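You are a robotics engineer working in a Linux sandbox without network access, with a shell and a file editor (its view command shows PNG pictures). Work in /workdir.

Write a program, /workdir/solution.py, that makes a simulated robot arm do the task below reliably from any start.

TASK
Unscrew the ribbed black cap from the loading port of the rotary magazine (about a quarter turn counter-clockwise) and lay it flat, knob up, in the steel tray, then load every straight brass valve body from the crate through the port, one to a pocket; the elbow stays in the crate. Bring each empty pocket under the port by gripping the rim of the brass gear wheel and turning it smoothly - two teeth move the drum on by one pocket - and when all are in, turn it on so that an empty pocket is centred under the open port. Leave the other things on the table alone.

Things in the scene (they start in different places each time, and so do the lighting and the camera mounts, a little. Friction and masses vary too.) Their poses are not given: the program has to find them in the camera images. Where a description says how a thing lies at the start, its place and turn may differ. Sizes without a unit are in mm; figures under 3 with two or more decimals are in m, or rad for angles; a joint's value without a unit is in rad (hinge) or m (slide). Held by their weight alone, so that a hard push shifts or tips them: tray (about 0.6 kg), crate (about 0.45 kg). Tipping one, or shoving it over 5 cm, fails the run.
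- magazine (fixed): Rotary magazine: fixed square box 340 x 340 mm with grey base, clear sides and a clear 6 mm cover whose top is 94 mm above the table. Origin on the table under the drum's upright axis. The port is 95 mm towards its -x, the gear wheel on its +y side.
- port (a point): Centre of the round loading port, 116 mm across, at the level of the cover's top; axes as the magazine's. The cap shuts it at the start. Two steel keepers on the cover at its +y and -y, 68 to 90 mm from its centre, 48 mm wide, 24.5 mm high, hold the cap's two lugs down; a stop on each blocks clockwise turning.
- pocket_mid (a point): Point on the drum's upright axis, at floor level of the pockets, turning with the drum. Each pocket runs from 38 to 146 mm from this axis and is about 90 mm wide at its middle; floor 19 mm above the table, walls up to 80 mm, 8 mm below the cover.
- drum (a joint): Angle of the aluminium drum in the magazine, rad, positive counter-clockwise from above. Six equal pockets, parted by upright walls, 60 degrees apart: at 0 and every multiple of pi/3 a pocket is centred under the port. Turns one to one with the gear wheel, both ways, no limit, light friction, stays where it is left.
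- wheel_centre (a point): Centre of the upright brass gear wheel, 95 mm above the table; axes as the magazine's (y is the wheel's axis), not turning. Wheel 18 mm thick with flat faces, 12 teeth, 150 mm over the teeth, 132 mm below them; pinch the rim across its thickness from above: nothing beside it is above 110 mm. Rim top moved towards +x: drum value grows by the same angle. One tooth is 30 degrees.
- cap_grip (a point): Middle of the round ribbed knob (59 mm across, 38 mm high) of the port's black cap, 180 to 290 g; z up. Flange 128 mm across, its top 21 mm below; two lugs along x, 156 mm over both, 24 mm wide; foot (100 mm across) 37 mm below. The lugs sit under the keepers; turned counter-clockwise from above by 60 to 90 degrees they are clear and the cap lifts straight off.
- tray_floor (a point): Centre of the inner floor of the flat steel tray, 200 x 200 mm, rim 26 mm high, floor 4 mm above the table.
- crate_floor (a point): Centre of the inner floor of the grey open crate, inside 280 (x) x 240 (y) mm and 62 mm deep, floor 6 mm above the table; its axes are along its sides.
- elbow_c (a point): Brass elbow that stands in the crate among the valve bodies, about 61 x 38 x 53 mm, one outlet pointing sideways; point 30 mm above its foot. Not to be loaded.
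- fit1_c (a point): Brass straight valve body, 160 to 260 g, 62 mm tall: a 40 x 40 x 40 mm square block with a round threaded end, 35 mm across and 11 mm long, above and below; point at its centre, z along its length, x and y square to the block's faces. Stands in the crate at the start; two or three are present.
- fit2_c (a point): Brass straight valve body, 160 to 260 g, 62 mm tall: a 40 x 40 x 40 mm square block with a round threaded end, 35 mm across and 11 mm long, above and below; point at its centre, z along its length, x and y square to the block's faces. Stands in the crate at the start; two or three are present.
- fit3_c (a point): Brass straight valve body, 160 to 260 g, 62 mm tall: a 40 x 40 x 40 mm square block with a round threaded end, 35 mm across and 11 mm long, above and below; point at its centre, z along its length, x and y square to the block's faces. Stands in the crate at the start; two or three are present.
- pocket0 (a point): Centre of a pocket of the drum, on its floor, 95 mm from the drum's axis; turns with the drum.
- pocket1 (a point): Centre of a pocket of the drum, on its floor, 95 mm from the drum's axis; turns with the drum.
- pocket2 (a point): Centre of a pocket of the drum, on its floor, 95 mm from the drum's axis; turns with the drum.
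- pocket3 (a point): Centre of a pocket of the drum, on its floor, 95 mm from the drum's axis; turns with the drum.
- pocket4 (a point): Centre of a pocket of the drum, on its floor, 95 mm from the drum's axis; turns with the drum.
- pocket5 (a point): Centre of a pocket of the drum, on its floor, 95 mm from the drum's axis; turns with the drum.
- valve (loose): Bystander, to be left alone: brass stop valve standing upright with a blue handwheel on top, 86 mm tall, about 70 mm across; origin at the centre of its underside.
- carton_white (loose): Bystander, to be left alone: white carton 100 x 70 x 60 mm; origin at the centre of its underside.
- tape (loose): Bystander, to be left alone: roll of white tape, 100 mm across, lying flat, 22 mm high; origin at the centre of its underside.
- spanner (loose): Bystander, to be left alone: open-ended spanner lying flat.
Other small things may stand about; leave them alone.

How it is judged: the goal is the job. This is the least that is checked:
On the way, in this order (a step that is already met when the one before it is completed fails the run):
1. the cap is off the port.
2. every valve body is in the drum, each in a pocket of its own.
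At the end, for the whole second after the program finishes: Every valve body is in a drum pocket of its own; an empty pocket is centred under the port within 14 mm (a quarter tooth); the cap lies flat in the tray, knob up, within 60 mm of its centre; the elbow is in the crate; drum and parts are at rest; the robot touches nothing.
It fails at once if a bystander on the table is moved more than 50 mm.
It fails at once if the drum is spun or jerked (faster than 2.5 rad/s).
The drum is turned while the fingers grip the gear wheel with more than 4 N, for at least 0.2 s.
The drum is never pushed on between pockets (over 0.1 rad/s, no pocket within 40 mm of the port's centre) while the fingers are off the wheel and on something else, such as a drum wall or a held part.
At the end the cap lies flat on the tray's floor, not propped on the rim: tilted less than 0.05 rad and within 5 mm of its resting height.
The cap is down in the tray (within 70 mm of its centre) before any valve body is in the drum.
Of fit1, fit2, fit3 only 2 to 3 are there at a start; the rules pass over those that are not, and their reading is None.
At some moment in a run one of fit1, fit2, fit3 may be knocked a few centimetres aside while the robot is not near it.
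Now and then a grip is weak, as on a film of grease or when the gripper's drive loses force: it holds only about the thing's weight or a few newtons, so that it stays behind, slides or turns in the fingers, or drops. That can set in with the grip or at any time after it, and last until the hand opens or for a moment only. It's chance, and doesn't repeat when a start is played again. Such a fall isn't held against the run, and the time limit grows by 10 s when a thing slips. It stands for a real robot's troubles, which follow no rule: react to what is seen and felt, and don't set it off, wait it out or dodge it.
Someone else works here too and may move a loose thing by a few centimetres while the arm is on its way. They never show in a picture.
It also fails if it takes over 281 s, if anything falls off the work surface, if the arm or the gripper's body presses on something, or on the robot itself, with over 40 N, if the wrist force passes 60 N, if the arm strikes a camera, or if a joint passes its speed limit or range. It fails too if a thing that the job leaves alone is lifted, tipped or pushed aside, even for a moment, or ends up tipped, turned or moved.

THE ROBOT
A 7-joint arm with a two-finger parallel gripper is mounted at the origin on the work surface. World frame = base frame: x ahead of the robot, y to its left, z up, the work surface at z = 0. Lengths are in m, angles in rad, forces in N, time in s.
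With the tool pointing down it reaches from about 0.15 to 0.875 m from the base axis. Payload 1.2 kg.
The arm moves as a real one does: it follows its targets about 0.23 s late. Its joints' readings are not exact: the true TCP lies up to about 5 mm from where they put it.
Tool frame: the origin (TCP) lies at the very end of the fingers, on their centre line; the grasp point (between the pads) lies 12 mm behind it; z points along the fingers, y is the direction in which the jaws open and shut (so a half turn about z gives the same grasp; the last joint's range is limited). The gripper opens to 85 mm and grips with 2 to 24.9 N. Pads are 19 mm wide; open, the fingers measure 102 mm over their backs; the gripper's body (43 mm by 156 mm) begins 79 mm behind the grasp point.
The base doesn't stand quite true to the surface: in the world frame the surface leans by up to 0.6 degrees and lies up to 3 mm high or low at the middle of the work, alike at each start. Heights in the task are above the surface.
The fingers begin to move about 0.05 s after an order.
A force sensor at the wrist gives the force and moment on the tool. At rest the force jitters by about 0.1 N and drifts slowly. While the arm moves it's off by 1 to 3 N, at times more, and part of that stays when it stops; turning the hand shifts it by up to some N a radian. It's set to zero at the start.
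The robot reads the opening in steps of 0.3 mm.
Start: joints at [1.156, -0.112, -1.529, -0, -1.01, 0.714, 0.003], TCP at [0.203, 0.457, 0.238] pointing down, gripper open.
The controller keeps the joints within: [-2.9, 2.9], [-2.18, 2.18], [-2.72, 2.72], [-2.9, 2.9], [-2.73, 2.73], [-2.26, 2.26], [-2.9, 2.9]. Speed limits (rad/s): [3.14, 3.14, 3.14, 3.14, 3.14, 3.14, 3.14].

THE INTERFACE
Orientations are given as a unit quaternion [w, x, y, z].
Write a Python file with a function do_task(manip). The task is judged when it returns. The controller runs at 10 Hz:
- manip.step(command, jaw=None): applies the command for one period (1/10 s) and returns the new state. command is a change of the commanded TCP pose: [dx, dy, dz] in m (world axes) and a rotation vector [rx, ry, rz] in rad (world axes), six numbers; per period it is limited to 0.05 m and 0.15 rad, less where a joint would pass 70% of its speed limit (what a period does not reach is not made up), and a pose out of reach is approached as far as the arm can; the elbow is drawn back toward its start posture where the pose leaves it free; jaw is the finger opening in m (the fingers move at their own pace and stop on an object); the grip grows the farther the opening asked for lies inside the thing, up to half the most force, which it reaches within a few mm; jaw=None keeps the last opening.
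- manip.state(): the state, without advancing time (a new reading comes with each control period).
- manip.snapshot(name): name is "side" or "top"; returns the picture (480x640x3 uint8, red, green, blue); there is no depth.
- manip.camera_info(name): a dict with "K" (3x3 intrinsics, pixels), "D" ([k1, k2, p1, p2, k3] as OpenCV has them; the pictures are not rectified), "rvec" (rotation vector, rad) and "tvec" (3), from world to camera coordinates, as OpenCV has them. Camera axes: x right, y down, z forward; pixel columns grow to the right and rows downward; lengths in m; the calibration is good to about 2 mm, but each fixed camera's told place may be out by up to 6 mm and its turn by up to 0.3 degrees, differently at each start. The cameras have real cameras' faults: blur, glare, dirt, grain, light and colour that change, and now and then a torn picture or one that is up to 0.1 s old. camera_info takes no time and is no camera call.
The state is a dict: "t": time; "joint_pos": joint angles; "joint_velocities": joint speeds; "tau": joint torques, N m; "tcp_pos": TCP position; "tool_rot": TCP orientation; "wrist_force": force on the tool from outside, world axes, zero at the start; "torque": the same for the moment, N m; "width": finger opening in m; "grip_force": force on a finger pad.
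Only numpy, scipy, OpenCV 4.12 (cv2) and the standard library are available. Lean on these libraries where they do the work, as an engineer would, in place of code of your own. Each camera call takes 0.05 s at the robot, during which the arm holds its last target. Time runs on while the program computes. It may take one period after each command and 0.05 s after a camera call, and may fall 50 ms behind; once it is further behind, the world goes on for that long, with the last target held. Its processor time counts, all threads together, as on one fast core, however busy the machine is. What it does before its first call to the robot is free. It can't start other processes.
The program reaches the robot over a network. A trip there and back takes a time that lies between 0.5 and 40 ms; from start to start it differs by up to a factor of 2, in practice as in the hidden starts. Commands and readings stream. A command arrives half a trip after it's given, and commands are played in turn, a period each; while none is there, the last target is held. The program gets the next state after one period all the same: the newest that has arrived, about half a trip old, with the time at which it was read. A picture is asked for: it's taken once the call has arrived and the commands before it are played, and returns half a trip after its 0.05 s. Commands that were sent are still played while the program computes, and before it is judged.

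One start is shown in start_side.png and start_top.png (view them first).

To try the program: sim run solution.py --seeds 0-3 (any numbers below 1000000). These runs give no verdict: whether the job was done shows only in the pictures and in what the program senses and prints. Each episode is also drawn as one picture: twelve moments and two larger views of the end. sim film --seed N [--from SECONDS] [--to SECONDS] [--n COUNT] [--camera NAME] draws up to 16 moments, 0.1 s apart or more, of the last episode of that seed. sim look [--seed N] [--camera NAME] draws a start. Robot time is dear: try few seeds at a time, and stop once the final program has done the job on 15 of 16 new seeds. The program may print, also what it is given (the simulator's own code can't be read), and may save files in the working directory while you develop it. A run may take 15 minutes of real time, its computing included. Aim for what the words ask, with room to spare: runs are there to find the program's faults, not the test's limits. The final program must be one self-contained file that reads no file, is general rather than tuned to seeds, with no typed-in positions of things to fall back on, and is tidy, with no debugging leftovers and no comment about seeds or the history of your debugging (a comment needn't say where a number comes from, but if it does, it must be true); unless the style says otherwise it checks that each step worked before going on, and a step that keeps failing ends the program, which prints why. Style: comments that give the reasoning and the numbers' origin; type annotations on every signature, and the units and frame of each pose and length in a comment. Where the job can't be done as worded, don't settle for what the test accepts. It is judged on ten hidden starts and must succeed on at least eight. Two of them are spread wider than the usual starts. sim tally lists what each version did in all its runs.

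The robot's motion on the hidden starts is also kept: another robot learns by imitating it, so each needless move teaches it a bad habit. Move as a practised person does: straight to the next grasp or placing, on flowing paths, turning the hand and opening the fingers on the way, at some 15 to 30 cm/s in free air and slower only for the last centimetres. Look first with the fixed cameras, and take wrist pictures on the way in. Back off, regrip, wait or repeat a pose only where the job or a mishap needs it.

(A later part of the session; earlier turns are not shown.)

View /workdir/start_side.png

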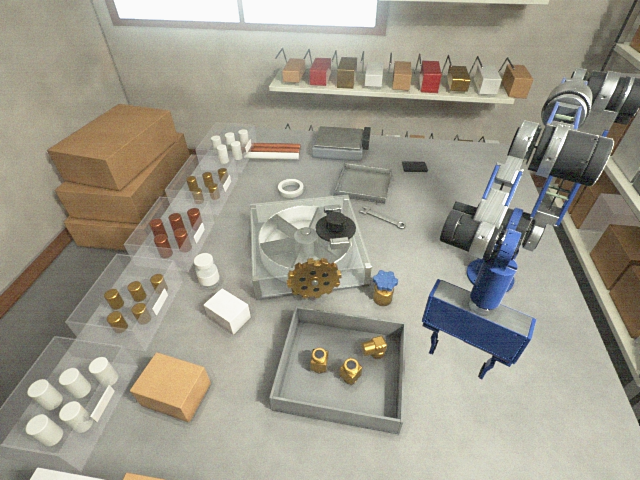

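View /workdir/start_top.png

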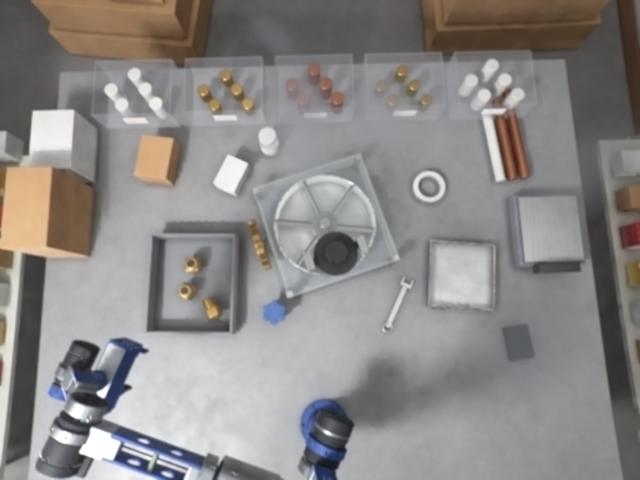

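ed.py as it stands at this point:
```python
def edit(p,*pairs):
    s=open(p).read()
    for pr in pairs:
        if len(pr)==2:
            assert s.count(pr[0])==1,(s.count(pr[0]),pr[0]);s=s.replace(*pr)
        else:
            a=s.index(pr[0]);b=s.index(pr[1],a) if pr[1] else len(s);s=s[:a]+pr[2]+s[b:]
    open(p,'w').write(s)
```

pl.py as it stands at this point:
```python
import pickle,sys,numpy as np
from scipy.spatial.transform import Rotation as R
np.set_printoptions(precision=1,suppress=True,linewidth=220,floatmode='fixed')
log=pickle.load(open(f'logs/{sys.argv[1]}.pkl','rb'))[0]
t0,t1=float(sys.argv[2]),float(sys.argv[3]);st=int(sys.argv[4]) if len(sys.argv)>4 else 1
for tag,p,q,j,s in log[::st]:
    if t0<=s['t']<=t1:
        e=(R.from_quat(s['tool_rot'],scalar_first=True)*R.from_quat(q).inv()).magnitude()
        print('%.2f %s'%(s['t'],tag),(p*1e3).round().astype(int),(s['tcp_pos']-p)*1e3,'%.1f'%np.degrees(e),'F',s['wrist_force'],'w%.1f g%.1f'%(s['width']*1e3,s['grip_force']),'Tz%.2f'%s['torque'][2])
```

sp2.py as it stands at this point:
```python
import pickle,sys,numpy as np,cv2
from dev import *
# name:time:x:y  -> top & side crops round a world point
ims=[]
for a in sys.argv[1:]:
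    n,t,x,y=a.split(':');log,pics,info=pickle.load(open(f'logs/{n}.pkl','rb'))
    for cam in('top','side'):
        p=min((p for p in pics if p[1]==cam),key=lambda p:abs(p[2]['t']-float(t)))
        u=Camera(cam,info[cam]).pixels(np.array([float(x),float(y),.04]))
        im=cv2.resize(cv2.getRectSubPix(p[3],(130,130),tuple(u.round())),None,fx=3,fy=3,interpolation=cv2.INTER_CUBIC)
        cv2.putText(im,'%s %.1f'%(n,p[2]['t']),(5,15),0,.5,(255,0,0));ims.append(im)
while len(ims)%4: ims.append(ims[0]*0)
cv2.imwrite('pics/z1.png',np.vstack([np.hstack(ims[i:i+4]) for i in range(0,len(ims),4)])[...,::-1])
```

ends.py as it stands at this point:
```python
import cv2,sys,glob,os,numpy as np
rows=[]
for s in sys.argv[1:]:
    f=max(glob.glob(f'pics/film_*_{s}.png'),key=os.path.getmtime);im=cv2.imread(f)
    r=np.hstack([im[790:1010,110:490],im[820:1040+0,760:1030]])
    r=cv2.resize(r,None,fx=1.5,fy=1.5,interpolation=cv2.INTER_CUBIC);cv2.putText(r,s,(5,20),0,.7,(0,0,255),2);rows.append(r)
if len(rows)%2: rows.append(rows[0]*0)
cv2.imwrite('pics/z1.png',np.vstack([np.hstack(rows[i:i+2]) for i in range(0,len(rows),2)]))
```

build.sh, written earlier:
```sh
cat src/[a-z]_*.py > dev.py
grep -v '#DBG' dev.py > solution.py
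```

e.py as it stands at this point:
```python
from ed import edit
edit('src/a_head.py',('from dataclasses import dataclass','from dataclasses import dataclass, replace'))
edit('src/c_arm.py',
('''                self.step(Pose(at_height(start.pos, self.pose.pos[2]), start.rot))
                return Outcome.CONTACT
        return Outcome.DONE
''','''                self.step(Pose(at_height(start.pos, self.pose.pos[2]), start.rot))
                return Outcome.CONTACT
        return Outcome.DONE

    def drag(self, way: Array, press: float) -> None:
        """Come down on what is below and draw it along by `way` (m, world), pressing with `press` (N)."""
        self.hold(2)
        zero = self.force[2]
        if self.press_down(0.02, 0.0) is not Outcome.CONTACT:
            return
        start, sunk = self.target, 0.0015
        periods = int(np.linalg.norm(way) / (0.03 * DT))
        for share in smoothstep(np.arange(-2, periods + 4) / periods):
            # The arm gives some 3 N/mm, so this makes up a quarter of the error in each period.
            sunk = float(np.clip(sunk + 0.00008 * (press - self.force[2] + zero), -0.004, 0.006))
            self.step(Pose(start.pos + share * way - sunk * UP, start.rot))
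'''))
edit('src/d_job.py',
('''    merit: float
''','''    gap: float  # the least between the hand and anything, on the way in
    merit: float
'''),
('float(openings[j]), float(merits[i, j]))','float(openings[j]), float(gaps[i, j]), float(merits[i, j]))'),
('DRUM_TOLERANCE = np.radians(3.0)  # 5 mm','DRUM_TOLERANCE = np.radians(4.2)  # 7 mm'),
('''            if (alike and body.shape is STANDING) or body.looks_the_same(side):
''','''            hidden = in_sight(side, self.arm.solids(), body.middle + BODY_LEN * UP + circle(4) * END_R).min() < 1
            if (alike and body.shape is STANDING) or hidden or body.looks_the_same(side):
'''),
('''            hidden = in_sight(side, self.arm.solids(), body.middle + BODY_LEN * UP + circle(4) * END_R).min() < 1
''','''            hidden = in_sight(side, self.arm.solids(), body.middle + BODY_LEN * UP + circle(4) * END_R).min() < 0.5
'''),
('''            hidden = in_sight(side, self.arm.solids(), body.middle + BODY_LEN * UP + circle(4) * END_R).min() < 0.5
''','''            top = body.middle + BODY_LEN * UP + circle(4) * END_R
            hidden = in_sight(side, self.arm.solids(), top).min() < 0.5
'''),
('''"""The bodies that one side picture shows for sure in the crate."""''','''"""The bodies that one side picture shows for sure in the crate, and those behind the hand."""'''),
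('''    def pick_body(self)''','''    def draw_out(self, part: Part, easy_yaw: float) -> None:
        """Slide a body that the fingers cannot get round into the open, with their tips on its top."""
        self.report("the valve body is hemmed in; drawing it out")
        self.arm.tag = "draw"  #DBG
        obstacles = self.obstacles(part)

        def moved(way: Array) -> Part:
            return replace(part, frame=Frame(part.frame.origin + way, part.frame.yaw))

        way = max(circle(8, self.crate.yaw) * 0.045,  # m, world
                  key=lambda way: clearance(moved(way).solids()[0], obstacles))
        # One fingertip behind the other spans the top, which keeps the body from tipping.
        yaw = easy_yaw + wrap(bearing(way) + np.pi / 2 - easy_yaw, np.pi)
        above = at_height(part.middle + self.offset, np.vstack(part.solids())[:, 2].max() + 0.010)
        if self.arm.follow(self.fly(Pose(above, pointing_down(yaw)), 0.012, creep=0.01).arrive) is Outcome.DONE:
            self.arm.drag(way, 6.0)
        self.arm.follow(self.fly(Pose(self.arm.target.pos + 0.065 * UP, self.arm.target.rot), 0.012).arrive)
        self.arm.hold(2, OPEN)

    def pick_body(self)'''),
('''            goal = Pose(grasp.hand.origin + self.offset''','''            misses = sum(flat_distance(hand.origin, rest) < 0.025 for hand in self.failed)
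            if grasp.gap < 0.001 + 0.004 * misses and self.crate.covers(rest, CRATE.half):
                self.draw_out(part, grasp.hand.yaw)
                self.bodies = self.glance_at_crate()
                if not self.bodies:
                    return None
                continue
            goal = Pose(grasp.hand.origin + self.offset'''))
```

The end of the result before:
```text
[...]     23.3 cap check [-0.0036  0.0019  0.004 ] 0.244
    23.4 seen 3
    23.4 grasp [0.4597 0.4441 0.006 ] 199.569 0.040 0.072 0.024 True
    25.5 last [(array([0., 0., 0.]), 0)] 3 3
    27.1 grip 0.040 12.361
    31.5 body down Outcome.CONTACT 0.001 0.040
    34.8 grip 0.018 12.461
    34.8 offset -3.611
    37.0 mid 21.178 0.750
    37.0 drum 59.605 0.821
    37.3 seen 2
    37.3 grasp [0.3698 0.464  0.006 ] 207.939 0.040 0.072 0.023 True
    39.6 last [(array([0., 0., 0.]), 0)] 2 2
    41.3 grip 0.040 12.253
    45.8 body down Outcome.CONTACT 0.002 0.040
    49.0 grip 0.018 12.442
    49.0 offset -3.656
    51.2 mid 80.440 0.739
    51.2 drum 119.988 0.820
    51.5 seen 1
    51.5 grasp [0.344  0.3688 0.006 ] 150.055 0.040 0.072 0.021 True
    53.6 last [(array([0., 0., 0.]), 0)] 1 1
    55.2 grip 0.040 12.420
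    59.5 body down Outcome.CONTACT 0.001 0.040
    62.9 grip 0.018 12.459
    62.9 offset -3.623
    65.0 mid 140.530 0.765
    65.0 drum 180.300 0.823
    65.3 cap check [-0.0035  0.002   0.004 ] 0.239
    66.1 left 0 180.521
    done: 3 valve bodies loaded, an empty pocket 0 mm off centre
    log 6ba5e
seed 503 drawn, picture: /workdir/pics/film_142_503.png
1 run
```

```bash
cd /workdir && cat > e.py <<'E'
from ed import edit
edit('src/d_job.py',
('''        if self.arm.follow(self.fly(Pose(above, pointing_down(yaw)), 0.012, creep=0.01).arrive) is Outcome.DONE:
''','''        route = self.fly(Pose(above, pointing_down(yaw)), 0.012, creep=0.01)
        if self.arm.follow(route.arrive, limit=8.0) is Outcome.DONE:
'''))
E
python3 e.py; sh build.sh
cat > h2.txt <<'E'
_run=Job.run
def run(j):
    a=j.arm;c=j.crate
    def go(loc,yaw,jaw=None,lim=15):
        r=j.route(Pose(c.to_world(loc)+j.offset,pointing_down(c.yaw+np.pi+yaw)),.022,creep=(0,.03));a.follow(r.leave);a.follow(r.fly,jaw);a.follow(r.arrive,limit=lim);a.hold(3)
    def worst():
        j.bodies=[max(j.bodies,key=lambda b:np.abs(j.crate.to_local(b.frame.origin)[:2]/CRATE.half).min())];j.say('corner',j.crate.to_local(j.bodies[0].frame.origin),j.crate)
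    j._g=j.glance_at_crate
    def g():
        b=j._g();j.say('glance',[j.crate.to_local(p.frame.origin) for p in b]);return [p for p in b if flat_distance(p.frame.origin,j.crate.origin)>.075 and flat_distance(p.frame.origin,a.pose.pos)<.08]
    j.glance_at_crate=g
    for sx,sy in((1,1),(1,-1),(0,0)):
        worst()
        if j.pick_body() is None:
            j.search_table();j.say([(j.crate.to_local(p.frame.origin),p.shape is STANDING) for p in j.bodies]);worst()
            if j.pick_body() is None: raise Failure('no pick')
        a.tag='test'
        if not sx: break
        go([sx*.114,sy*.062,.030],0);a.release(.056)
        go([sx*.116,sy*.018,.022],np.pi/2,.010)
        a.follow([Pose(p,a.target.rot) for p in line(a.target.pos,c.to_world([sx*.119,sy*.071,.022])+j.offset)],limit=7);a.hold(3)
        a.follow([Pose(p,a.target.rot) for p in line(a.target.pos,c.to_world([sx*.115,sy*.055,.022])+j.offset)[::2]])
        j.search_table()
    raise Failure('test over')
Job.run=run
_do=do_task
def do_task(manip):
    for _ in range(510): manip.step(np.zeros(6))
    _do(manip)
E
cat dev.py h2.txt > f1.py; sim run f1.py --seeds 503 2>&1 | cut -c1-220 | tail -60
```

```text
seed 503: ran (76.6 s, 0.75 s of it while the program computed)
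  peaks (forces smoothed over 0.04 s; joint_speed as a share of its limit): {'wrist_N': 6.19, 'joint_speed': 0.22}; upsets: ['fit3 knocked at 50.4 s']
  printed:
    51.7 cratefit 0.838
    51.8 cratefit 0.513
    51.9 cratefit 0.850
    52.0 trayfit 0.668
    52.0 parts [(0.01, 486), (2.83, 339), (2.76, 338), (2.68, 332)]
    52.0 mag [ 0.5115 -0.1181  0.    ] -0.054 0.257 7.374 shift [-0.0021  0.0018  0.    ] crate [0.4222 0.4055 0.    ] tray [ 0.5499 -0.4297  0.    ] 3
    52.0 corner [-0.1166  0.0917  0.006 ] Frame(origin=array([0.4222, 0.4055, 0.    ]), yaw=np.float64(-0.0107963267948952))
    52.0 grasp [0.3067 0.4985 0.006 ] 207.204 0.040 0.054 -0.028 True
     52.0 s: the valve body is hemmed in; drawing it out
    56.0 glance [array([-0.1166,  0.0917,  0.006 ]), array([0.0349, 0.0415, 0.006 ])]
    56.0 grasp [0.3067 0.4985 0.006 ] 207.204 0.040 0.054 -0.028 True
     56.0 s: the valve body is hemmed in; drawing it out
    59.0 glance [array([-0.1166,  0.0917,  0.006 ]), array([0.0354, 0.0414, 0.006 ])]
    59.0 grasp [0.3067 0.4985 0.006 ] 207.204 0.040 0.054 -0.028 True
     59.0 s: the valve body is hemmed in; drawing it out
    62.1 glance [array([-0.1166,  0.0917,  0.006 ]), array([0.0351, 0.0412, 0.006 ])]
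     62.1 s: looking for the valve bodies
    64.5 [(array([-0.0797, -0.0383,  0.006 ]), True), (array([0.0376, 0.0359, 0.006 ]), True), (array([-0.1137,  0.0927,  0.006 ]), True)]
    64.5 corner [-0.1137  0.0927  0.006 ] Frame(origin=array([0.4222, 0.4085, 0.    ]), yaw=np.float64(0.0192036732051048))
    64.5 grasp [0.3067 0.499  0.006 ] 207.925 0.040 0.054 -0.027 True
     64.5 s: the valve body is hemmed in; drawing it out
    69.2 glance [array([-0.1137,  0.0927,  0.006 ]), array([0.0366, 0.0376, 0.006 ])]
    69.2 grasp [0.3067 0.499  0.006 ] 207.925 0.040 0.054 -0.027 True
     69.2 s: the valve body is hemmed in; drawing it out
    72.2 glance [array([-0.1137,  0.0927,  0.006 ]), array([0.0364, 0.0376, 0.006 ])]
    72.2 grasp [0.3067 0.499  0.006 ] 207.925 0.040 0.054 -0.027 True
     72.2 s: the valve body is hemmed in; drawing it out
    75.3 glance [array([-0.1137,  0.0927,  0.006 ]), array([0.0366, 0.0373, 0.006 ])]
    stopped: no pick
    log 6e479
seed 503 drawn, picture: /workdir/pics/film_143_503.png
1 run
```

```bash
cd /workdir && python3 pl.py 6e479 53.0 56.2 1; python3 sp2.py 6e479:56:0.307:0.4985 6e479:64.3:0.307:0.4985 2>&1 | tail -1
```

```text
53.02 draw [303 495 130] [-7.9 -1.0 60.1] 4.1 F [-0.3  0.1  0.1] w12.1 g0.0 Tz0.00
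53.12 draw [304 495 109] [-1.6  0.9 56.3] 2.4 F [ 0.5 -0.3  0.5] w12.1 g0.0 Tz-0.00
53.22 draw [304 495  95] [ 0.4  1.4 46.0] 1.3 F [ 0.4  0.1 -0.2] w12.1 g0.0 Tz0.01
53.32 draw [304 495  87] [ 0.8  1.5 33.5] 0.7 F [-0.0  0.2  0.1] w12.1 g0.0 Tz0.01
53.42 draw [304 495  81] [ 0.7  1.3 24.1] 0.5 F [ 0.1 -0.1 -0.1] w12.1 g0.0 Tz-0.01
53.52 draw [304 495  78] [ 0.5  1.0 16.9] 0.4 F [ 0.3 -0.3 -0.5] w12.1 g0.0 Tz0.00
53.62 draw [304 495  78] [ 0.3  0.6 10.0] 0.3 F [ 0.3  0.2 -0.1] w12.1 g0.0 Tz0.00
53.72 draw [304 495  78] [0.5 1.0 6.2] 0.4 F [ 0.3  0.4 -0.2] w12.1 g0.0 Tz0.00
53.82 draw [304 495  76] [0.6 1.3 5.8] 0.4 F [0.3 0.0 0.1] w12.1 g0.0 Tz0.00
53.92 draw [304 495  75] [0.5 1.5 5.9] 0.5 F [ 0.3  0.5 -0.1] w12.1 g0.0 Tz0.01
54.02 draw [304 495  74] [0.4 1.6 5.9] 0.5 F [ 0.2  0.1 -0.2] w12.1 g0.0 Tz-0.00
54.12 draw [304 495  72] [0.3 1.6 5.8] 0.5 F [ 0.1  0.1 -0.1] w12.1 g0.0 Tz0.00
54.22 draw [304 495  70] [0.3 1.6 5.7] 0.5 F [0.2 0.1 0.1] w12.1 g0.0 Tz-0.00
54.32 draw [304 495  69] [0.3 1.5 5.7] 0.5 F [0.3 0.2 0.0] w12.1 g0.0 Tz0.01
54.42 draw [304 495  68] [0.3 1.5 5.6] 0.5 F [0.0 0.3 0.0] w12.1 g0.0 Tz0.01
54.52 draw [304 495  66] [0.3 1.5 5.6] 0.5 F [0.3 0.2 0.3] w12.1 g0.0 Tz-0.00
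54.62 draw [304 495  64] [0.3 1.5 5.6] 0.5 F [0.3 0.3 0.2] w12.1 g0.0 Tz-0.01
54.72 draw [304 495  63] [0.3 1.5 5.6] 0.5 F [ 0.2 -0.1 -0.1] w12.1 g0.0 Tz0.01
54.82 draw [304 495  62] [0.3 1.5 5.6] 0.5 F [ 0.2  0.4 -0.0] w12.1 g0.0 Tz0.02
54.92 draw [304 495  60] [0.3 1.5 5.6] 0.5 F [-0.1  0.4  0.0] w12.1 g0.0 Tz0.00
55.02 draw [304 495  58] [0.3 1.6 6.2] 0.5 F [-0.0 -0.2  2.9] w12.1 g1.5 Tz-0.00
55.12 draw [304 495  61] [0.4 1.6 3.5] 0.5 F [-0.7 -1.0  5.7] w12.1 g2.9 Tz-0.02
55.22 draw [304 495  69] [ 0.4  1.6 -4.4] 0.5 F [-0.7 -1.2  6.1] w12.1 g3.0 Tz-0.02
55.32 draw [304 495  82] [  0.3   1.6 -17.6] 0.5 F [0.4 0.2 2.0] w12.1 g0.9 Tz0.01
55.42 draw [304 495 100] [ -1.3  -1.1 -31.6] 0.3 F [ 0.5 -0.1 -0.7] w12.1 g0.0 Tz-0.00
55.52 draw [304 495 113] [ -1.1  -0.8 -32.4] 0.3 F [-0.5  0.3 -0.3] w12.1 g0.0 Tz0.01
55.62 draw [304 495 121] [  0.6   2.0 -24.6] 0.5 F [0.4 0.2 0.3] w12.1 g0.0 Tz0.02
55.72 draw [304 495 124] [  0.5   1.8 -14.4] 0.5 F [-0.0  0.0 -0.0] w12.1 g0.0 Tz0.01
55.82 draw [304 495 124] [ 0.2  1.3 -5.9] 0.4 F [ 0.4 -0.0  0.3] w14.9 g0.0 Tz0.01
55.92 draw [304 495 124] [ 0.2  1.3 -1.6] 0.4 F [ 0.1  0.3 -0.4] w26.2 g0.0 Tz0.01
56.07 draw [304 495 120] [0.2 1.2 4.2] 0.4 F [ 0.1  0.2 -0.2] w39.8 g0.0 Tz0.00
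56.17 draw [304 495 110] [ 0.1  1.2 13.9] 0.4 F [-0.1 -0.0 -0.2] w30.2 g0.0 Tz-0.00
```

```bash
cd /workdir && cat > e.py <<'E'
from ed import edit
edit('src/c_arm.py',('self.press_down(0.02, 0.0)','self.press_down(0.03, 0.0)'))
edit('src/d_job.py',('.max() + 0.010)','.max() + 0.006)'),
('''                self.draw_out(part, grasp.hand.yaw)
''','''                self.draw_out(part, grasp.hand.yaw)
                self.bodies.remove(part)
'''))
E
python3 e.py; sh build.sh
sed -i '/for _ in range(510)/d; s/for sx,sy in((1,1),(1,-1),(0,0)):/for sx,sy in((-1,1),(1,1),(1,-1),(0,0)):/' h2.txt
cat dev.py h2.txt > f1.py; sim run f1.py --seeds 503 2>&1 | cut -c1-220 | tail -60
```

```text
seed 503: ran (70.65 s, 0.77 s of it while the program computed)
  peaks (forces smoothed over 0.04 s; joint_speed as a share of its limit): {'wrist_N': 10.26, 'joint_speed': 0.42}; upsets: ['fit3 knocked at 62.4 s']
  printed:
    0.7 cratefit 0.845
    0.8 cratefit 0.521
    0.9 trayfit 0.664
    0.9 parts [(0.0, 484), (2.84, 338), (2.81, 364), (2.79, 332)]
    0.9 mag [ 0.5114 -0.1181  0.    ] -0.054 0.257 7.387 shift [-0.002   0.0018  0.    ] crate [0.4216 0.4077 0.    ] tray [ 0.5499 -0.4295  0.    ] 3
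    0.9 corner [-0.05    0.0574  0.006 ] Frame(origin=array([0.4216, 0.4077, 0.    ]), yaw=np.float64(0.0192036732051048))
    0.9 grasp [0.3705 0.4642 0.006 ] 207.772 0.040 0.072 0.023 True
    2.1 glance [array([-0.05  ,  0.0574,  0.006 ]), array([0.0378, 0.0379, 0.006 ])]
    2.1 last [(array([0., 0., 0.]), 0)] 1 1
    3.9 grip 0.040 12.425
     14.4 s: looking for the valve bodies
    17.0 corner [-0.122   0.0874  0.006 ] Frame(origin=array([0.4154, 0.4166, 0.    ]), yaw=np.float64(-0.0257963267948952))
    17.0 grasp [0.2957 0.5072 0.006 ] 178.732 0.040 0.054 -0.016 True
     17.0 s: the valve body is hemmed in; drawing it out
    23.4 glance [array([-0.0941,  0.063 ,  0.006 ]), array([0.0357, 0.0366, 0.006 ])]
    23.4 grasp [0.3229 0.482  0.006 ] 181.941 0.040 0.072 0.022 True
    24.2 glance [array([-0.0941,  0.063 ,  0.006 ]), array([0.0357, 0.0369, 0.006 ]), array([-0.082 , -0.0383,  0.006 ])]
    24.2 last [(array([0., 0., 0.]), 0)] 1 1
    26.0 grip 0.040 12.390
     37.0 s: looking for the valve bodies
    40.2 corner [0.1197 0.096  0.006 ] Frame(origin=array([0.4245, 0.4194, 0.    ]), yaw=np.float64(-0.0257963267948952))
    40.2 grasp [0.5466 0.5122 0.006 ] 212.869 0.055 0.054 -0.039 True
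     40.1 s: the valve body is hemmed in; drawing it out
    47.8 glance [array([-0.0827, -0.0385,  0.006 ]), array([0.0355, 0.0351, 0.006 ]), array([0.0856, 0.0655, 0.006 ])]
    47.8 grasp [0.5117 0.4827 0.006 ] 179.754 0.040 0.072 0.020 True
    48.7 glance [array([0.0856, 0.0655, 0.006 ]), array([-0.0826, -0.0384,  0.006 ]), array([0.0356, 0.0352, 0.006 ])]
    48.7 last [(array([0., 0., 0.]), 0)] 1 1
    50.4 grip 0.040 12.245
     61.1 s: looking for the valve bodies
    64.1 corner [ 0.0645 -0.0818  0.006 ] Frame(origin=array([0.4243, 0.4134, 0.    ]), yaw=np.float64(-0.0257963267948952))
    64.1 grasp [0.4867 0.3299 0.006 ] 101.097 0.040 0.085 0.017 True
    67.5 glance [array([ 0.0645, -0.0818,  0.006 ]), array([-0.0818, -0.0335,  0.006 ]), array([0.0361, 0.0395, 0.006 ])]
    67.5 last [(array([0., 0., 0.]), 0)] 1 1
    69.3 grip 0.040 12.450
    stopped: test over
    log c3998
seed 503 drawn, picture: /workdir/pics/film_144_503.png
1 run
```

```bash
cd /workdir && python3 pl.py c3998 43.0 48.0 2; python3 - <<'E'
import pickle,cv2,numpy as np
log,pics,info=pickle.load(open('logs/c3998.pkl','rb'));r=[]
for t in(16.9,23.3,40,47.7):
    p=min([p for p in pics if p[1]=='side'],key=lambda p:abs(p[2]['t']-t));r.append(p[3][260:470,230:450])
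cv2.imwrite('pics/z1.png',cv2.resize(np.hstack(r),None,fx=2,fy=2,interpolation=cv2.INTER_CUBIC)[...,::-1])
E
```

View /workdir/pics/z1.png

```text
43.11 draw [544 509 107] [ -8.6 -12.6  34.1] 2.4 F [0.4 0.7 0.4] w12.1 g0.0 Tz-0.00
43.31 draw [544 509  83] [ 0.6 -2.6 27.9] 0.5 F [ 0.8 -0.0  0.1] w12.1 g0.0 Tz-0.01
43.51 draw [544 509  74] [ 0.6 -0.4 14.2] 0.1 F [ 0.2  0.3 -0.7] w12.1 g0.0 Tz-0.00
43.71 draw [544 509  74] [0.1 0.1 3.4] 0.1 F [ 0.2 -0.1 -0.1] w12.1 g0.0 Tz0.02
43.91 draw [544 509  71] [0.1 0.3 3.1] 0.1 F [ 0.2 -0.1 -0.0] w12.1 g0.0 Tz0.01
44.11 draw [544 509  68] [-0.1  0.1  2.8] 0.0 F [ 0.1  0.0 -0.1] w12.1 g0.0 Tz0.02
44.31 draw [544 509  65] [-0.2  0.1  2.6] 0.0 F [ 0.5 -0.2 -0.1] w12.1 g0.0 Tz0.01
44.51 draw [544 509  62] [-0.1  0.1  3.6] 0.0 F [ 0.6 -0.2  2.6] w12.1 g1.0 Tz0.01
44.71 draw [544 509  66] [-0.1  0.1 -0.0] 0.0 F [-0.7 -1.3  7.5] w12.1 g3.7 Tz0.01
44.91 draw [544 509  64] [-0.1  0.1  1.2] 0.0 F [-0.9 -1.3  7.6] w12.1 g3.7 Tz0.01
45.11 draw [543 508  65] [0.4 0.5 0.9] 0.0 F [-0.7 -1.4  7.6] w12.1 g3.7 Tz0.01
45.31 draw [540 506  65] [3.3 3.3 0.7] 0.1 F [-0.6 -0.9  8.4] w12.1 g4.2 Tz0.01
45.51 draw [535 501  65] [8.0 7.9 0.3] 0.6 F [0.7 0.5 7.4] w12.1 g3.7 Tz0.01
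45.71 draw [529 495  65] [11.0 10.7  0.3] 1.0 F [2.0 1.2 6.5] w12.1 g3.1 Tz0.04
45.91 draw [522 489  65] [11.3 11.0  0.2] 0.9 F [1.7 0.6 6.3] w12.1 g3.0 Tz0.00
46.11 draw [517 483  65] [10.7 10.5  0.2] 0.9 F [1.3 1.6 5.7] w12.1 g2.9 Tz0.03
46.31 draw [513 479  65] [9.1 9.1 0.2] 0.9 F [1.7 1.3 5.8] w12.1 g2.9 Tz0.02
46.51 draw [511 478  65] [6.6 6.7 0.2] 0.9 F [1.6 1.0 5.9] w12.1 g2.9 Tz0.01
46.71 draw [511 478  65] [4.7 5.0 0.2] 0.9 F [1.8 1.2 5.9] w12.1 g2.9 Tz0.02
46.91 draw [511 478  68] [ 4.2  4.4 -2.5] 0.9 F [1.5 1.0 5.4] w12.1 g2.7 Tz0.02
47.11 draw [511 478  89] [ -1.5  -0.8 -23.5] 0.5 F [ 0.4  0.1 -0.3] w12.1 g0.0 Tz0.01
47.31 draw [511 478 120] [ -3.1  -2.4 -36.0] 0.7 F [ 0.4  0.1 -0.1] w12.1 g0.0 Tz-0.01
47.51 draw [511 478 130] [  0.2   0.7 -17.0] 0.1 F [ 0.3 -0.3 -0.1] w12.1 g0.0 Tz0.02
47.71 draw [511 478 130] [-0.2  0.4 -4.5] 0.1 F [ 0.5 -0.0 -0.1] w26.2 g0.0 Tz0.00
47.96 tobody [511 478 127] [-0.2 -0.2  1.7] 1.6 F [ 0.3  0.1 -0.3] w58.5 g0.0 Tz0.01
```

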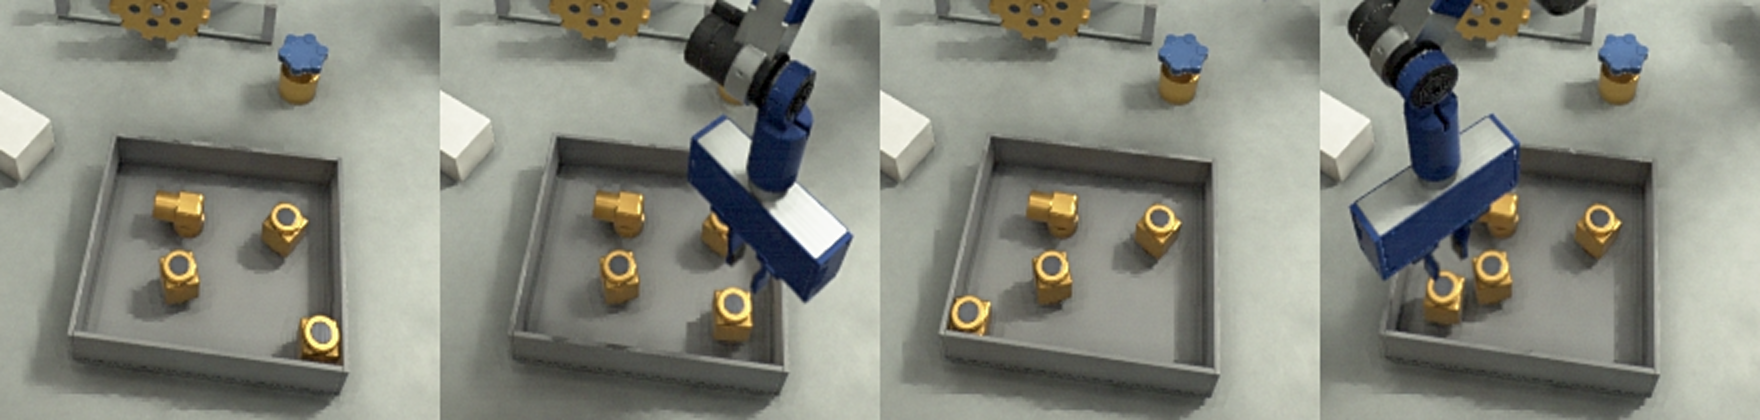

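```bash
cd /workdir && sh build.sh && awk 'length>110' solution.py; grep -c "DBG\|\.say\|\.tag" solution.py; md5sum solution.py; python3 t12.py | grep -o " n[0-9] g[0-9] same[0-9]\|FAIL" | sort | uniq -c; sim run solution.py --seeds 600-603 2>&1 | cut -c1-200; python3 ends.py 600 601 602 603
```

```text
0
f14a001d6e74f8b0b794f968d7071271  solution.py
     48  n2 g2 same2
     49  n3 g3 same3
seed 600: ran (45.88 s, 0.53 s of it while the program computed)
  peaks (forces smoothed over 0.04 s; joint_speed as a share of its limit): {'wrist_N': 14.74, 'joint_speed': 0.35}; upsets: ['fit3 knocked at 14.7 s']
  printed:
    done: 2 valve bodies loaded, an empty pocket 2 mm off centre
seed 601: ran (58.21 s, 0.55 s of it while the program computed)
  peaks (forces smoothed over 0.04 s; joint_speed as a share of its limit): {'wrist_N': 21.29, 'joint_speed': 0.48}; upsets: ['fit2 knocked at 42.9 s']
  printed:
    done: 3 valve bodies loaded, an empty pocket 1 mm off centre
seed 602: ran (58.27 s, 0.6 s of it while the program computed)
  peaks (forces smoothed over 0.04 s; joint_speed as a share of its limit): {'wrist_N': 13.85, 'joint_speed': 0.43}
  printed:
    done: 3 valve bodies loaded, an empty pocket 0 mm off centre
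seed 603: ran (46.98 s, 0.47 s of it while the program computed)
  peaks (forces smoothed over 0.04 s; joint_speed as a share of its limit): {'wrist_N': 14.61, 'joint_speed': 0.46}
  printed:
      8.1 s: the cap caught on something
    done: 2 valve bodies loaded, an empty pocket 3 mm off centre
seed 600 drawn, picture: /workdir/pics/film_148_600.png
seed 601 drawn, picture: /workdir/pics/film_148_601.png
seed 602 drawn, picture: /workdir/pics/film_148_602.png
seed 603 drawn, picture: /workdir/pics/film_148_603.png
4 run
```

View /workdir/pics/z1.png

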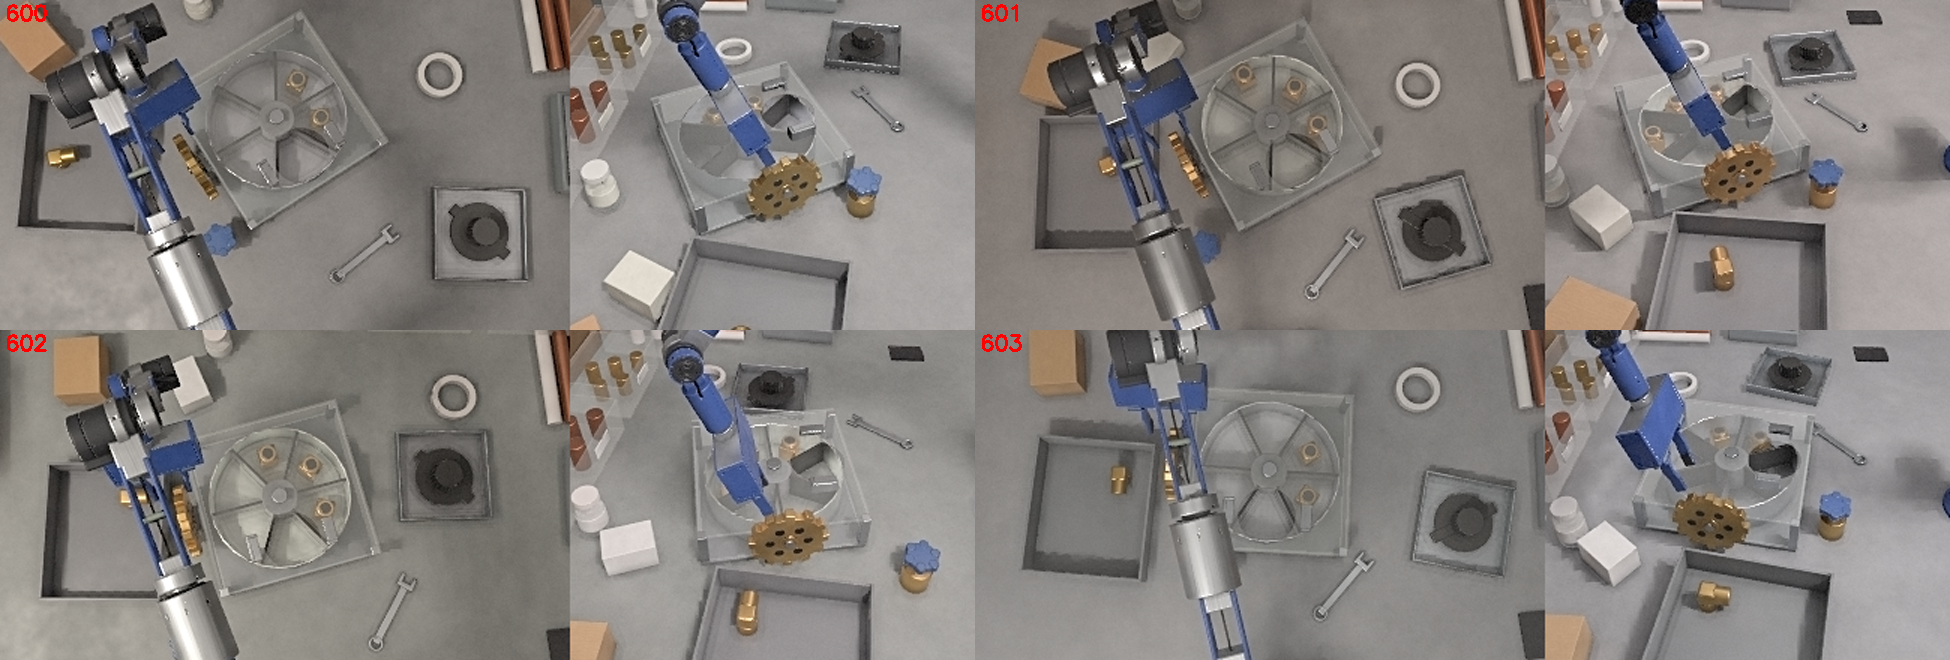

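```bash
cd /workdir && sim run solution.py --seeds 604-609 2>&1 | cut -c1-200; python3 ends.py 604 605 606 607 608 609
```

```text
seed 604: ran (45.17 s, 0.45 s of it while the program computed)
  peaks (forces smoothed over 0.04 s; joint_speed as a share of its limit): {'wrist_N': 13.41, 'joint_speed': 0.37}; upsets: ['tray was moved 19 mm at 9.0 s', 'fit1 knocked at 43.7 s']
  printed:
      9.4 s: the tray has been moved
    done: 2 valve bodies loaded, an empty pocket 1 mm off centre
seed 605: ran (59.2 s, 0.42 s of it while the program computed)
  peaks (forces smoothed over 0.04 s; joint_speed as a share of its limit): {'wrist_N': 9.02, 'joint_speed': 0.4}
  printed:
    done: 3 valve bodies loaded, an empty pocket 1 mm off centre
seed 606: ran (60.68 s, 0.71 s of it while the program computed)
  peaks (forces smoothed over 0.04 s; joint_speed as a share of its limit): {'wrist_N': 10.18, 'joint_speed': 0.34}; upsets: ['tray was moved 31 mm at 8.6 s', 'fit2 knocked at 55.7 s']
  printed:
      9.6 s: the tray has been moved
     33.8 s: the valve body has slipped or knocked against something
    done: 3 valve bodies loaded, an empty pocket 3 mm off centre
seed 607: ran (50.22 s, 0.57 s of it while the program computed)
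  peaks (forces smoothed over 0.04 s; joint_speed as a share of its limit): {'wrist_N': 16.72, 'joint_speed': 0.43}; upsets: ['tray was moved 21 mm at 10.4 s']
  printed:
      8.6 s: the cap caught on something
     11.2 s: the tray has been moved
     36.3 s: the valve body has slipped or knocked against something
    done: 2 valve bodies loaded, an empty pocket 3 mm off centre
seed 608: ran (46.38 s, 0.47 s of it while the program computed)
  peaks (forces smoothed over 0.04 s; joint_speed as a share of its limit): {'wrist_N': 8.3, 'joint_speed': 0.44}
  printed:
    done: 2 valve bodies loaded, an empty pocket 3 mm off centre
seed 609: ran (58.94 s, 0.45 s of it while the program computed)
  peaks (forces smoothed over 0.04 s; joint_speed as a share of its limit): {'wrist_N': 13.54, 'joint_speed': 0.43}; upsets: ['tray was moved 28 mm at 8.7 s', 'fit1 knocked at 28.8 s']
  printed:
      9.4 s: the tray has been moved
    done: 3 valve bodies loaded, an empty pocket 0 mm off centre
seed 604 drawn, picture: /workdir/pics/film_154_604.png
seed 605 drawn, picture: /workdir/pics/film_154_605.png
seed 606 drawn, picture: /workdir/pics/film_154_606.png
seed 607 drawn, picture: /workdir/pics/film_154_607.png
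seed 608 drawn, picture: /workdir/pics/film_154_608.png
seed 609 drawn, picture: /workdir/pics/film_154_609.png
6 run
```

View /workdir/pics/z1.png

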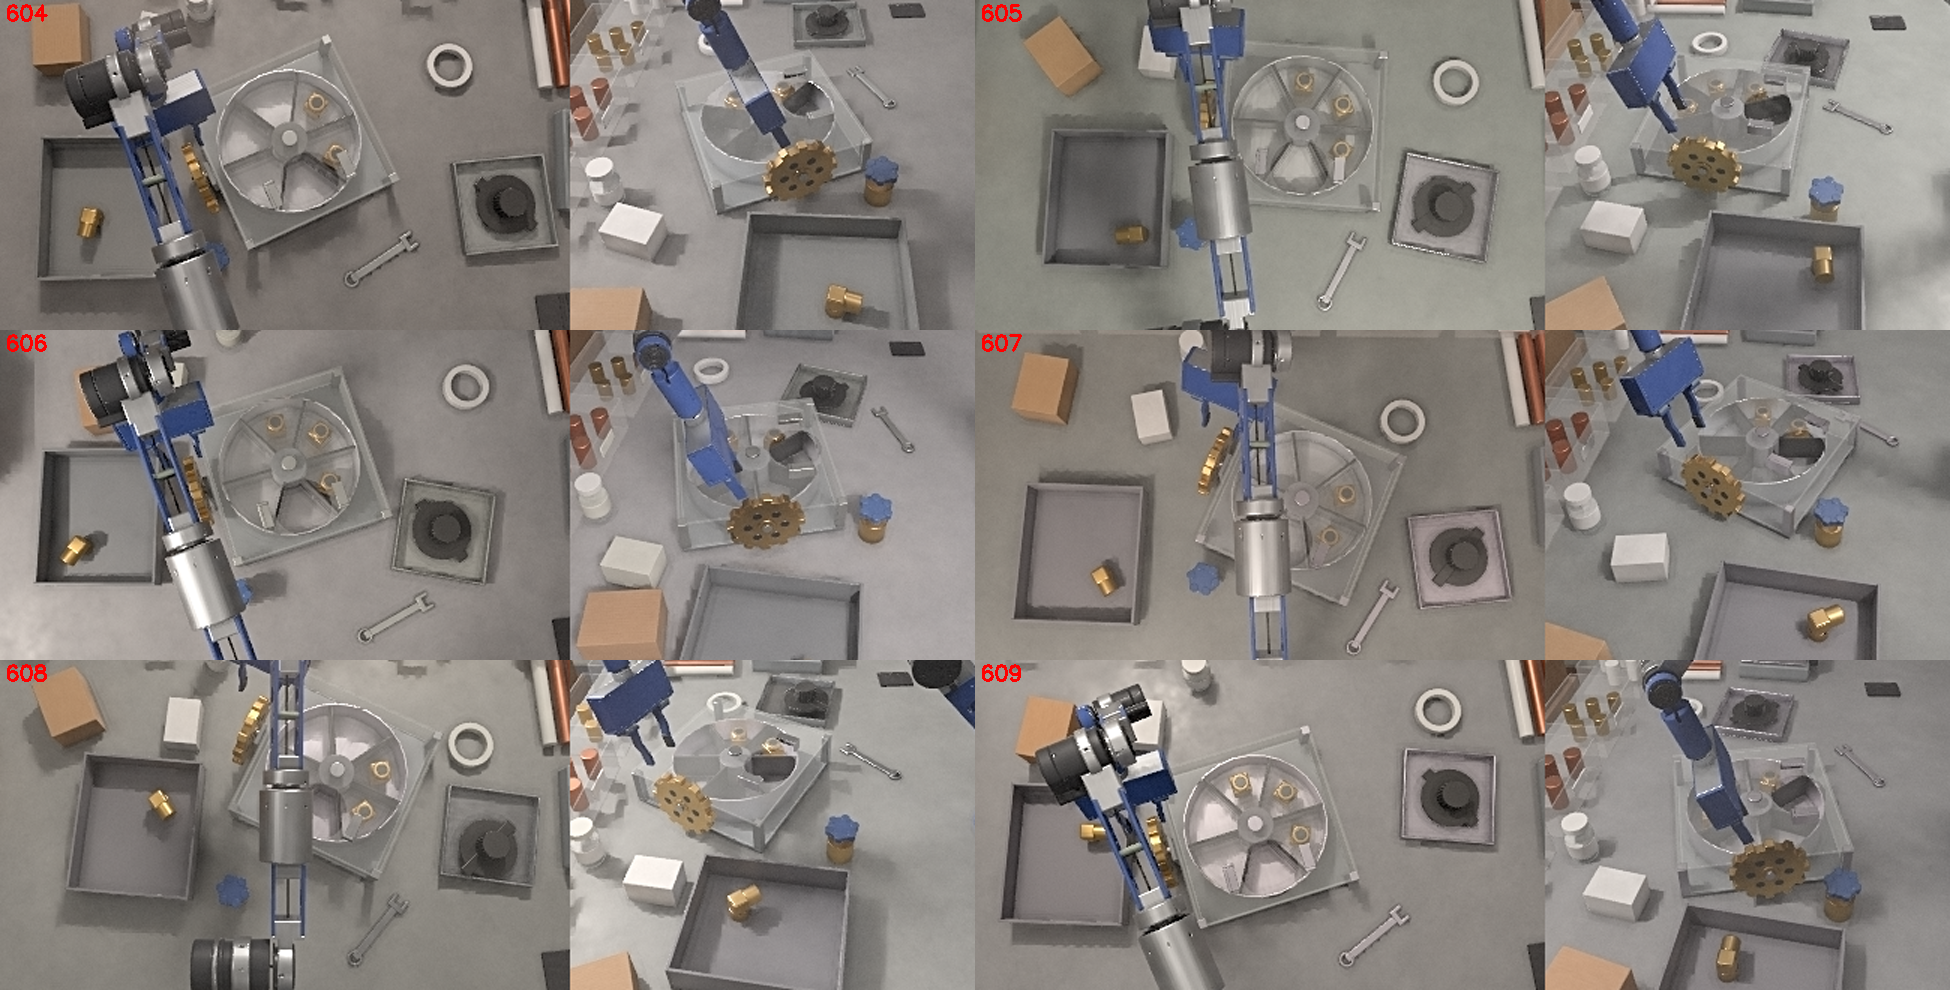

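```bash
cd /workdir && sim run solution.py --seeds 610-615 2>&1 | cut -c1-200; python3 ends.py 610 611 612 613 614 615
```

```text
seed 610: ran (46.68 s, 0.77 s of it while the program computed)
  peaks (forces smoothed over 0.04 s; joint_speed as a share of its limit): {'wrist_N': 8.74, 'joint_speed': 0.39}
  printed:
    done: 2 valve bodies loaded, an empty pocket 1 mm off centre
seed 611: ran (61.7 s, 0.84 s of it while the program computed)
  peaks (forces smoothed over 0.04 s; joint_speed as a share of its limit): {'wrist_N': 9.05, 'joint_speed': 0.4}; upsets: ['fit3 knocked at 37.5 s']
  printed:
    done: 3 valve bodies loaded, an empty pocket 3 mm off centre
seed 612: ran (48.1 s, 0.78 s of it while the program computed)
  peaks (forces smoothed over 0.04 s; joint_speed as a share of its limit): {'wrist_N': 11.76, 'joint_speed': 0.42}; upsets: ['fit3 knocked at 9.3 s']
  printed:
    done: 2 valve bodies loaded, an empty pocket 2 mm off centre
seed 613: ran (59.73 s, 0.87 s of it while the program computed)
  peaks (forces smoothed over 0.04 s; joint_speed as a share of its limit): {'wrist_N': 8.93, 'joint_speed': 0.36}
  printed:
    done: 3 valve bodies loaded, an empty pocket 1 mm off centre
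seed 614: ran (57.72 s, 0.56 s of it while the program computed)
  peaks (forces smoothed over 0.04 s; joint_speed as a share of its limit): {'wrist_N': 9.53, 'joint_speed': 0.35}; upsets: ['fit2 knocked at 51.5 s']
  printed:
    done: 3 valve bodies loaded, an empty pocket 1 mm off centre
seed 615: ran (46.31 s, 0.51 s of it while the program computed)
  peaks (forces smoothed over 0.04 s; joint_speed as a share of its limit): {'wrist_N': 11.02, 'joint_speed': 0.34}
  printed:
    done: 2 valve bodies loaded, an empty pocket 1 mm off centre
seed 610 drawn, picture: /workdir/pics/film_160_610.png
seed 611 drawn, picture: /workdir/pics/film_160_611.png
seed 612 drawn, picture: /workdir/pics/film_160_612.png
seed 613 drawn, picture: /workdir/pics/film_160_613.png
seed 614 drawn, picture: /workdir/pics/film_160_614.png
seed 615 drawn, picture: /workdir/pics/film_160_615.png
6 run
```

View /workdir/pics/z1.png

```bash
cd /workdir && md5sum solution.py; sim tally | tail -16; grep -n "^import\|^from\|open(" solution.py; grep -in "seed" solution.py
```

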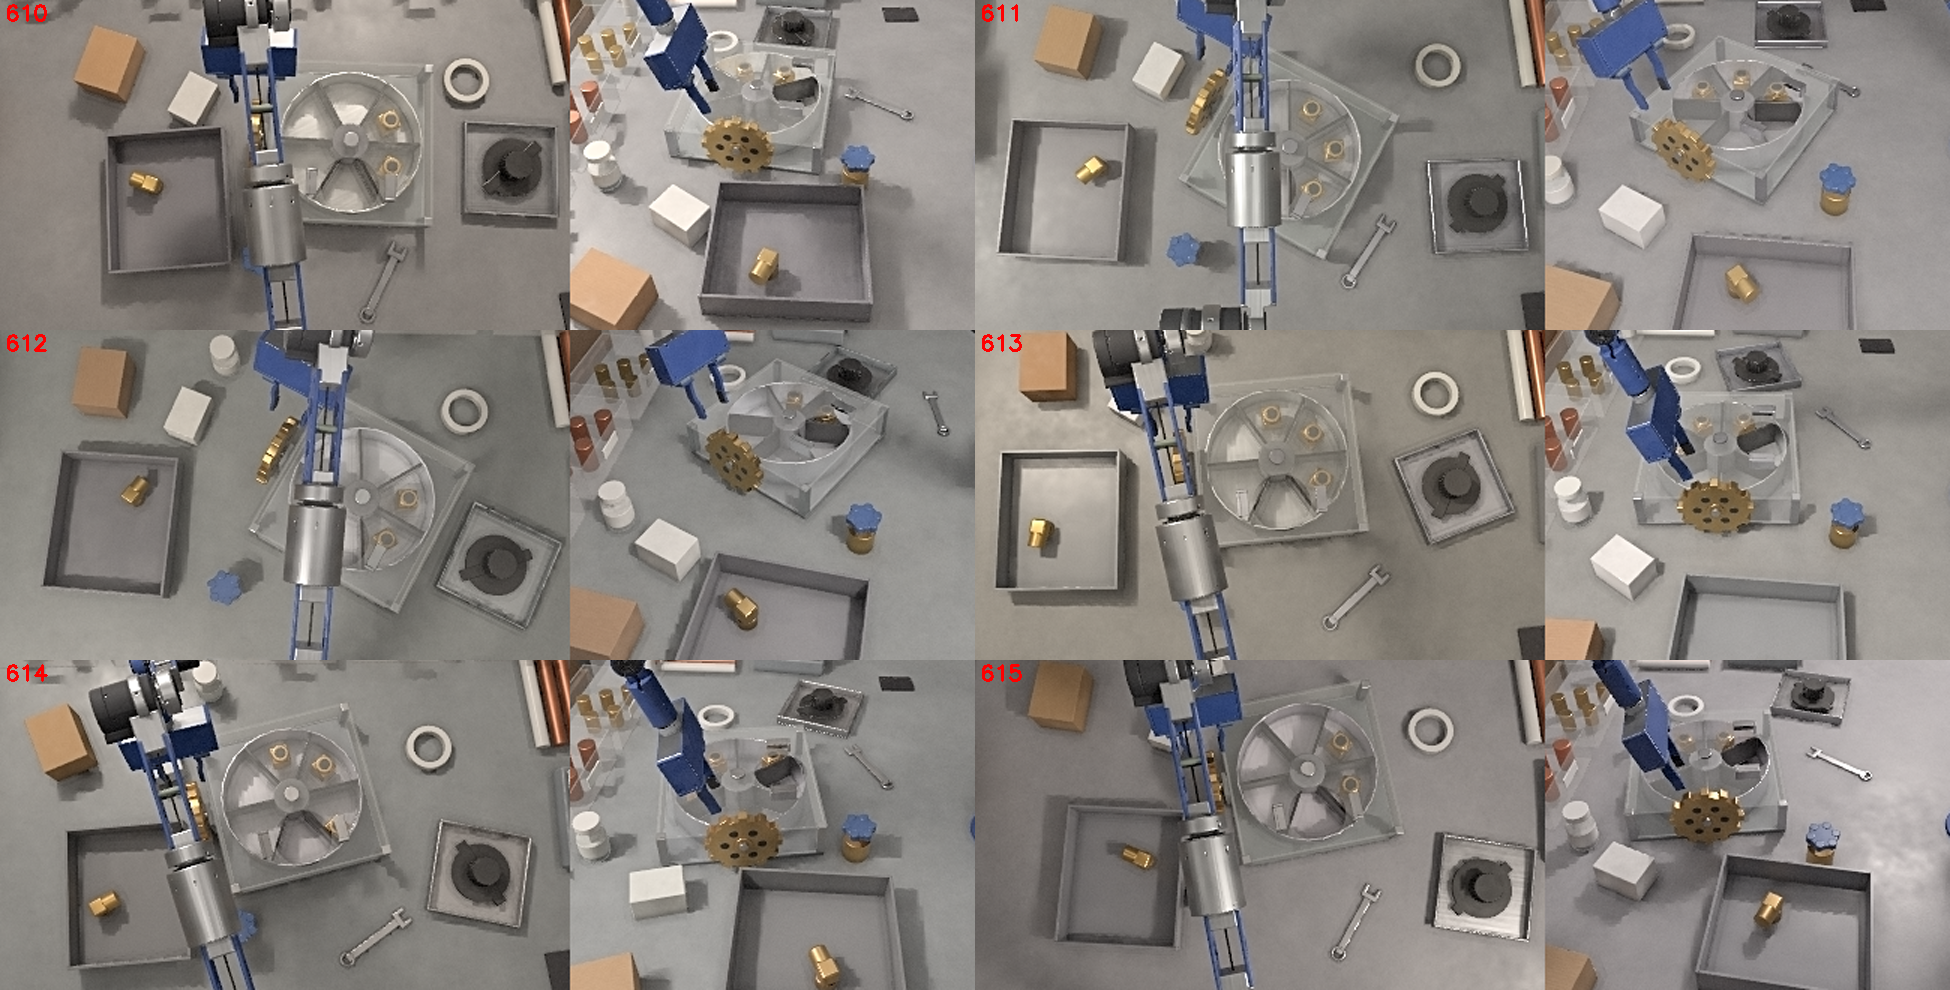

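```text
f14a001d6e74f8b0b794f968d7071271  solution.py
versions 1-10: 69 runs
version 11, f1.py: 2 runs, on seeds 12-13; peak wrist force 15 N, highest fall 75 mm, largest shift of a thing to be left alone 0 mm
version 12, solution.py: 4 runs, on seeds 200-203; peak wrist force 15 N, highest fall 0 mm, largest shift of a thing to be left alone 0 mm
version 13, solution.py: 8 runs, on seeds 204-211; peak wrist force 15 N, highest fall 0 mm, largest shift of a thing to be left alone 0 mm
version 14, dev.py: 3 runs, on seeds 123-124,134; peak wrist force 27 N, highest fall 1 mm, largest shift of a thing to be left alone 0 mm
version 15, dev.py: 2 runs, on seeds 124,134; peak wrist force 19 N, highest fall 0 mm, largest shift of a thing to be left alone 0 mm
version 16, solution.py: 8 runs, on seeds 300-307; peak wrist force 19 N, highest fall 0 mm, largest shift of a thing to be left alone 0 mm
version 17, grab2.py: 41 runs, on seeds 305,400-439; peak wrist force 0 N, highest fall 0 mm, largest shift of a thing to be left alone 0 mm
version 18, solution.py: 4 runs, on seeds 500-503; peak wrist force 29 N, highest fall 0 mm, largest shift of a thing to be left alone 0 mm
version 19, f1.py: 1 runs, on seeds 503; peak wrist force 18 N, highest fall 0 mm, largest shift of a thing to be left alone 0 mm
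version 20, f1.py: 1 runs, on seeds 503; peak wrist force 6 N, highest fall 0 mm, largest shift of a thing to be left alone 0 mm
version 21, f1.py: 1 runs, on seeds 503; peak wrist force 10 N, highest fall 1 mm, largest shift of a thing to be left alone 0 mm
version 22, solution.py as it stands: 16 runs, on seeds 600-615; peak wrist force 21 N, highest fall 0 mm, largest shift of a thing to be left alone 0 mm
10:from __future__ import annotations
12:from collections import deque
13:from dataclasses import dataclass, replace
14:from enum import Enum, auto
15:from itertools import product
16:from typing import Any, Callable, Sequence
18:import cv2
19:import numpy as np
20:from scipy.ndimage import gaussian_filter1d, median_filter
21:from scipy.optimize import minimize
22:from scipy.spatial import ConvexHull
23:from scipy.spatial.transform import Rotation
```

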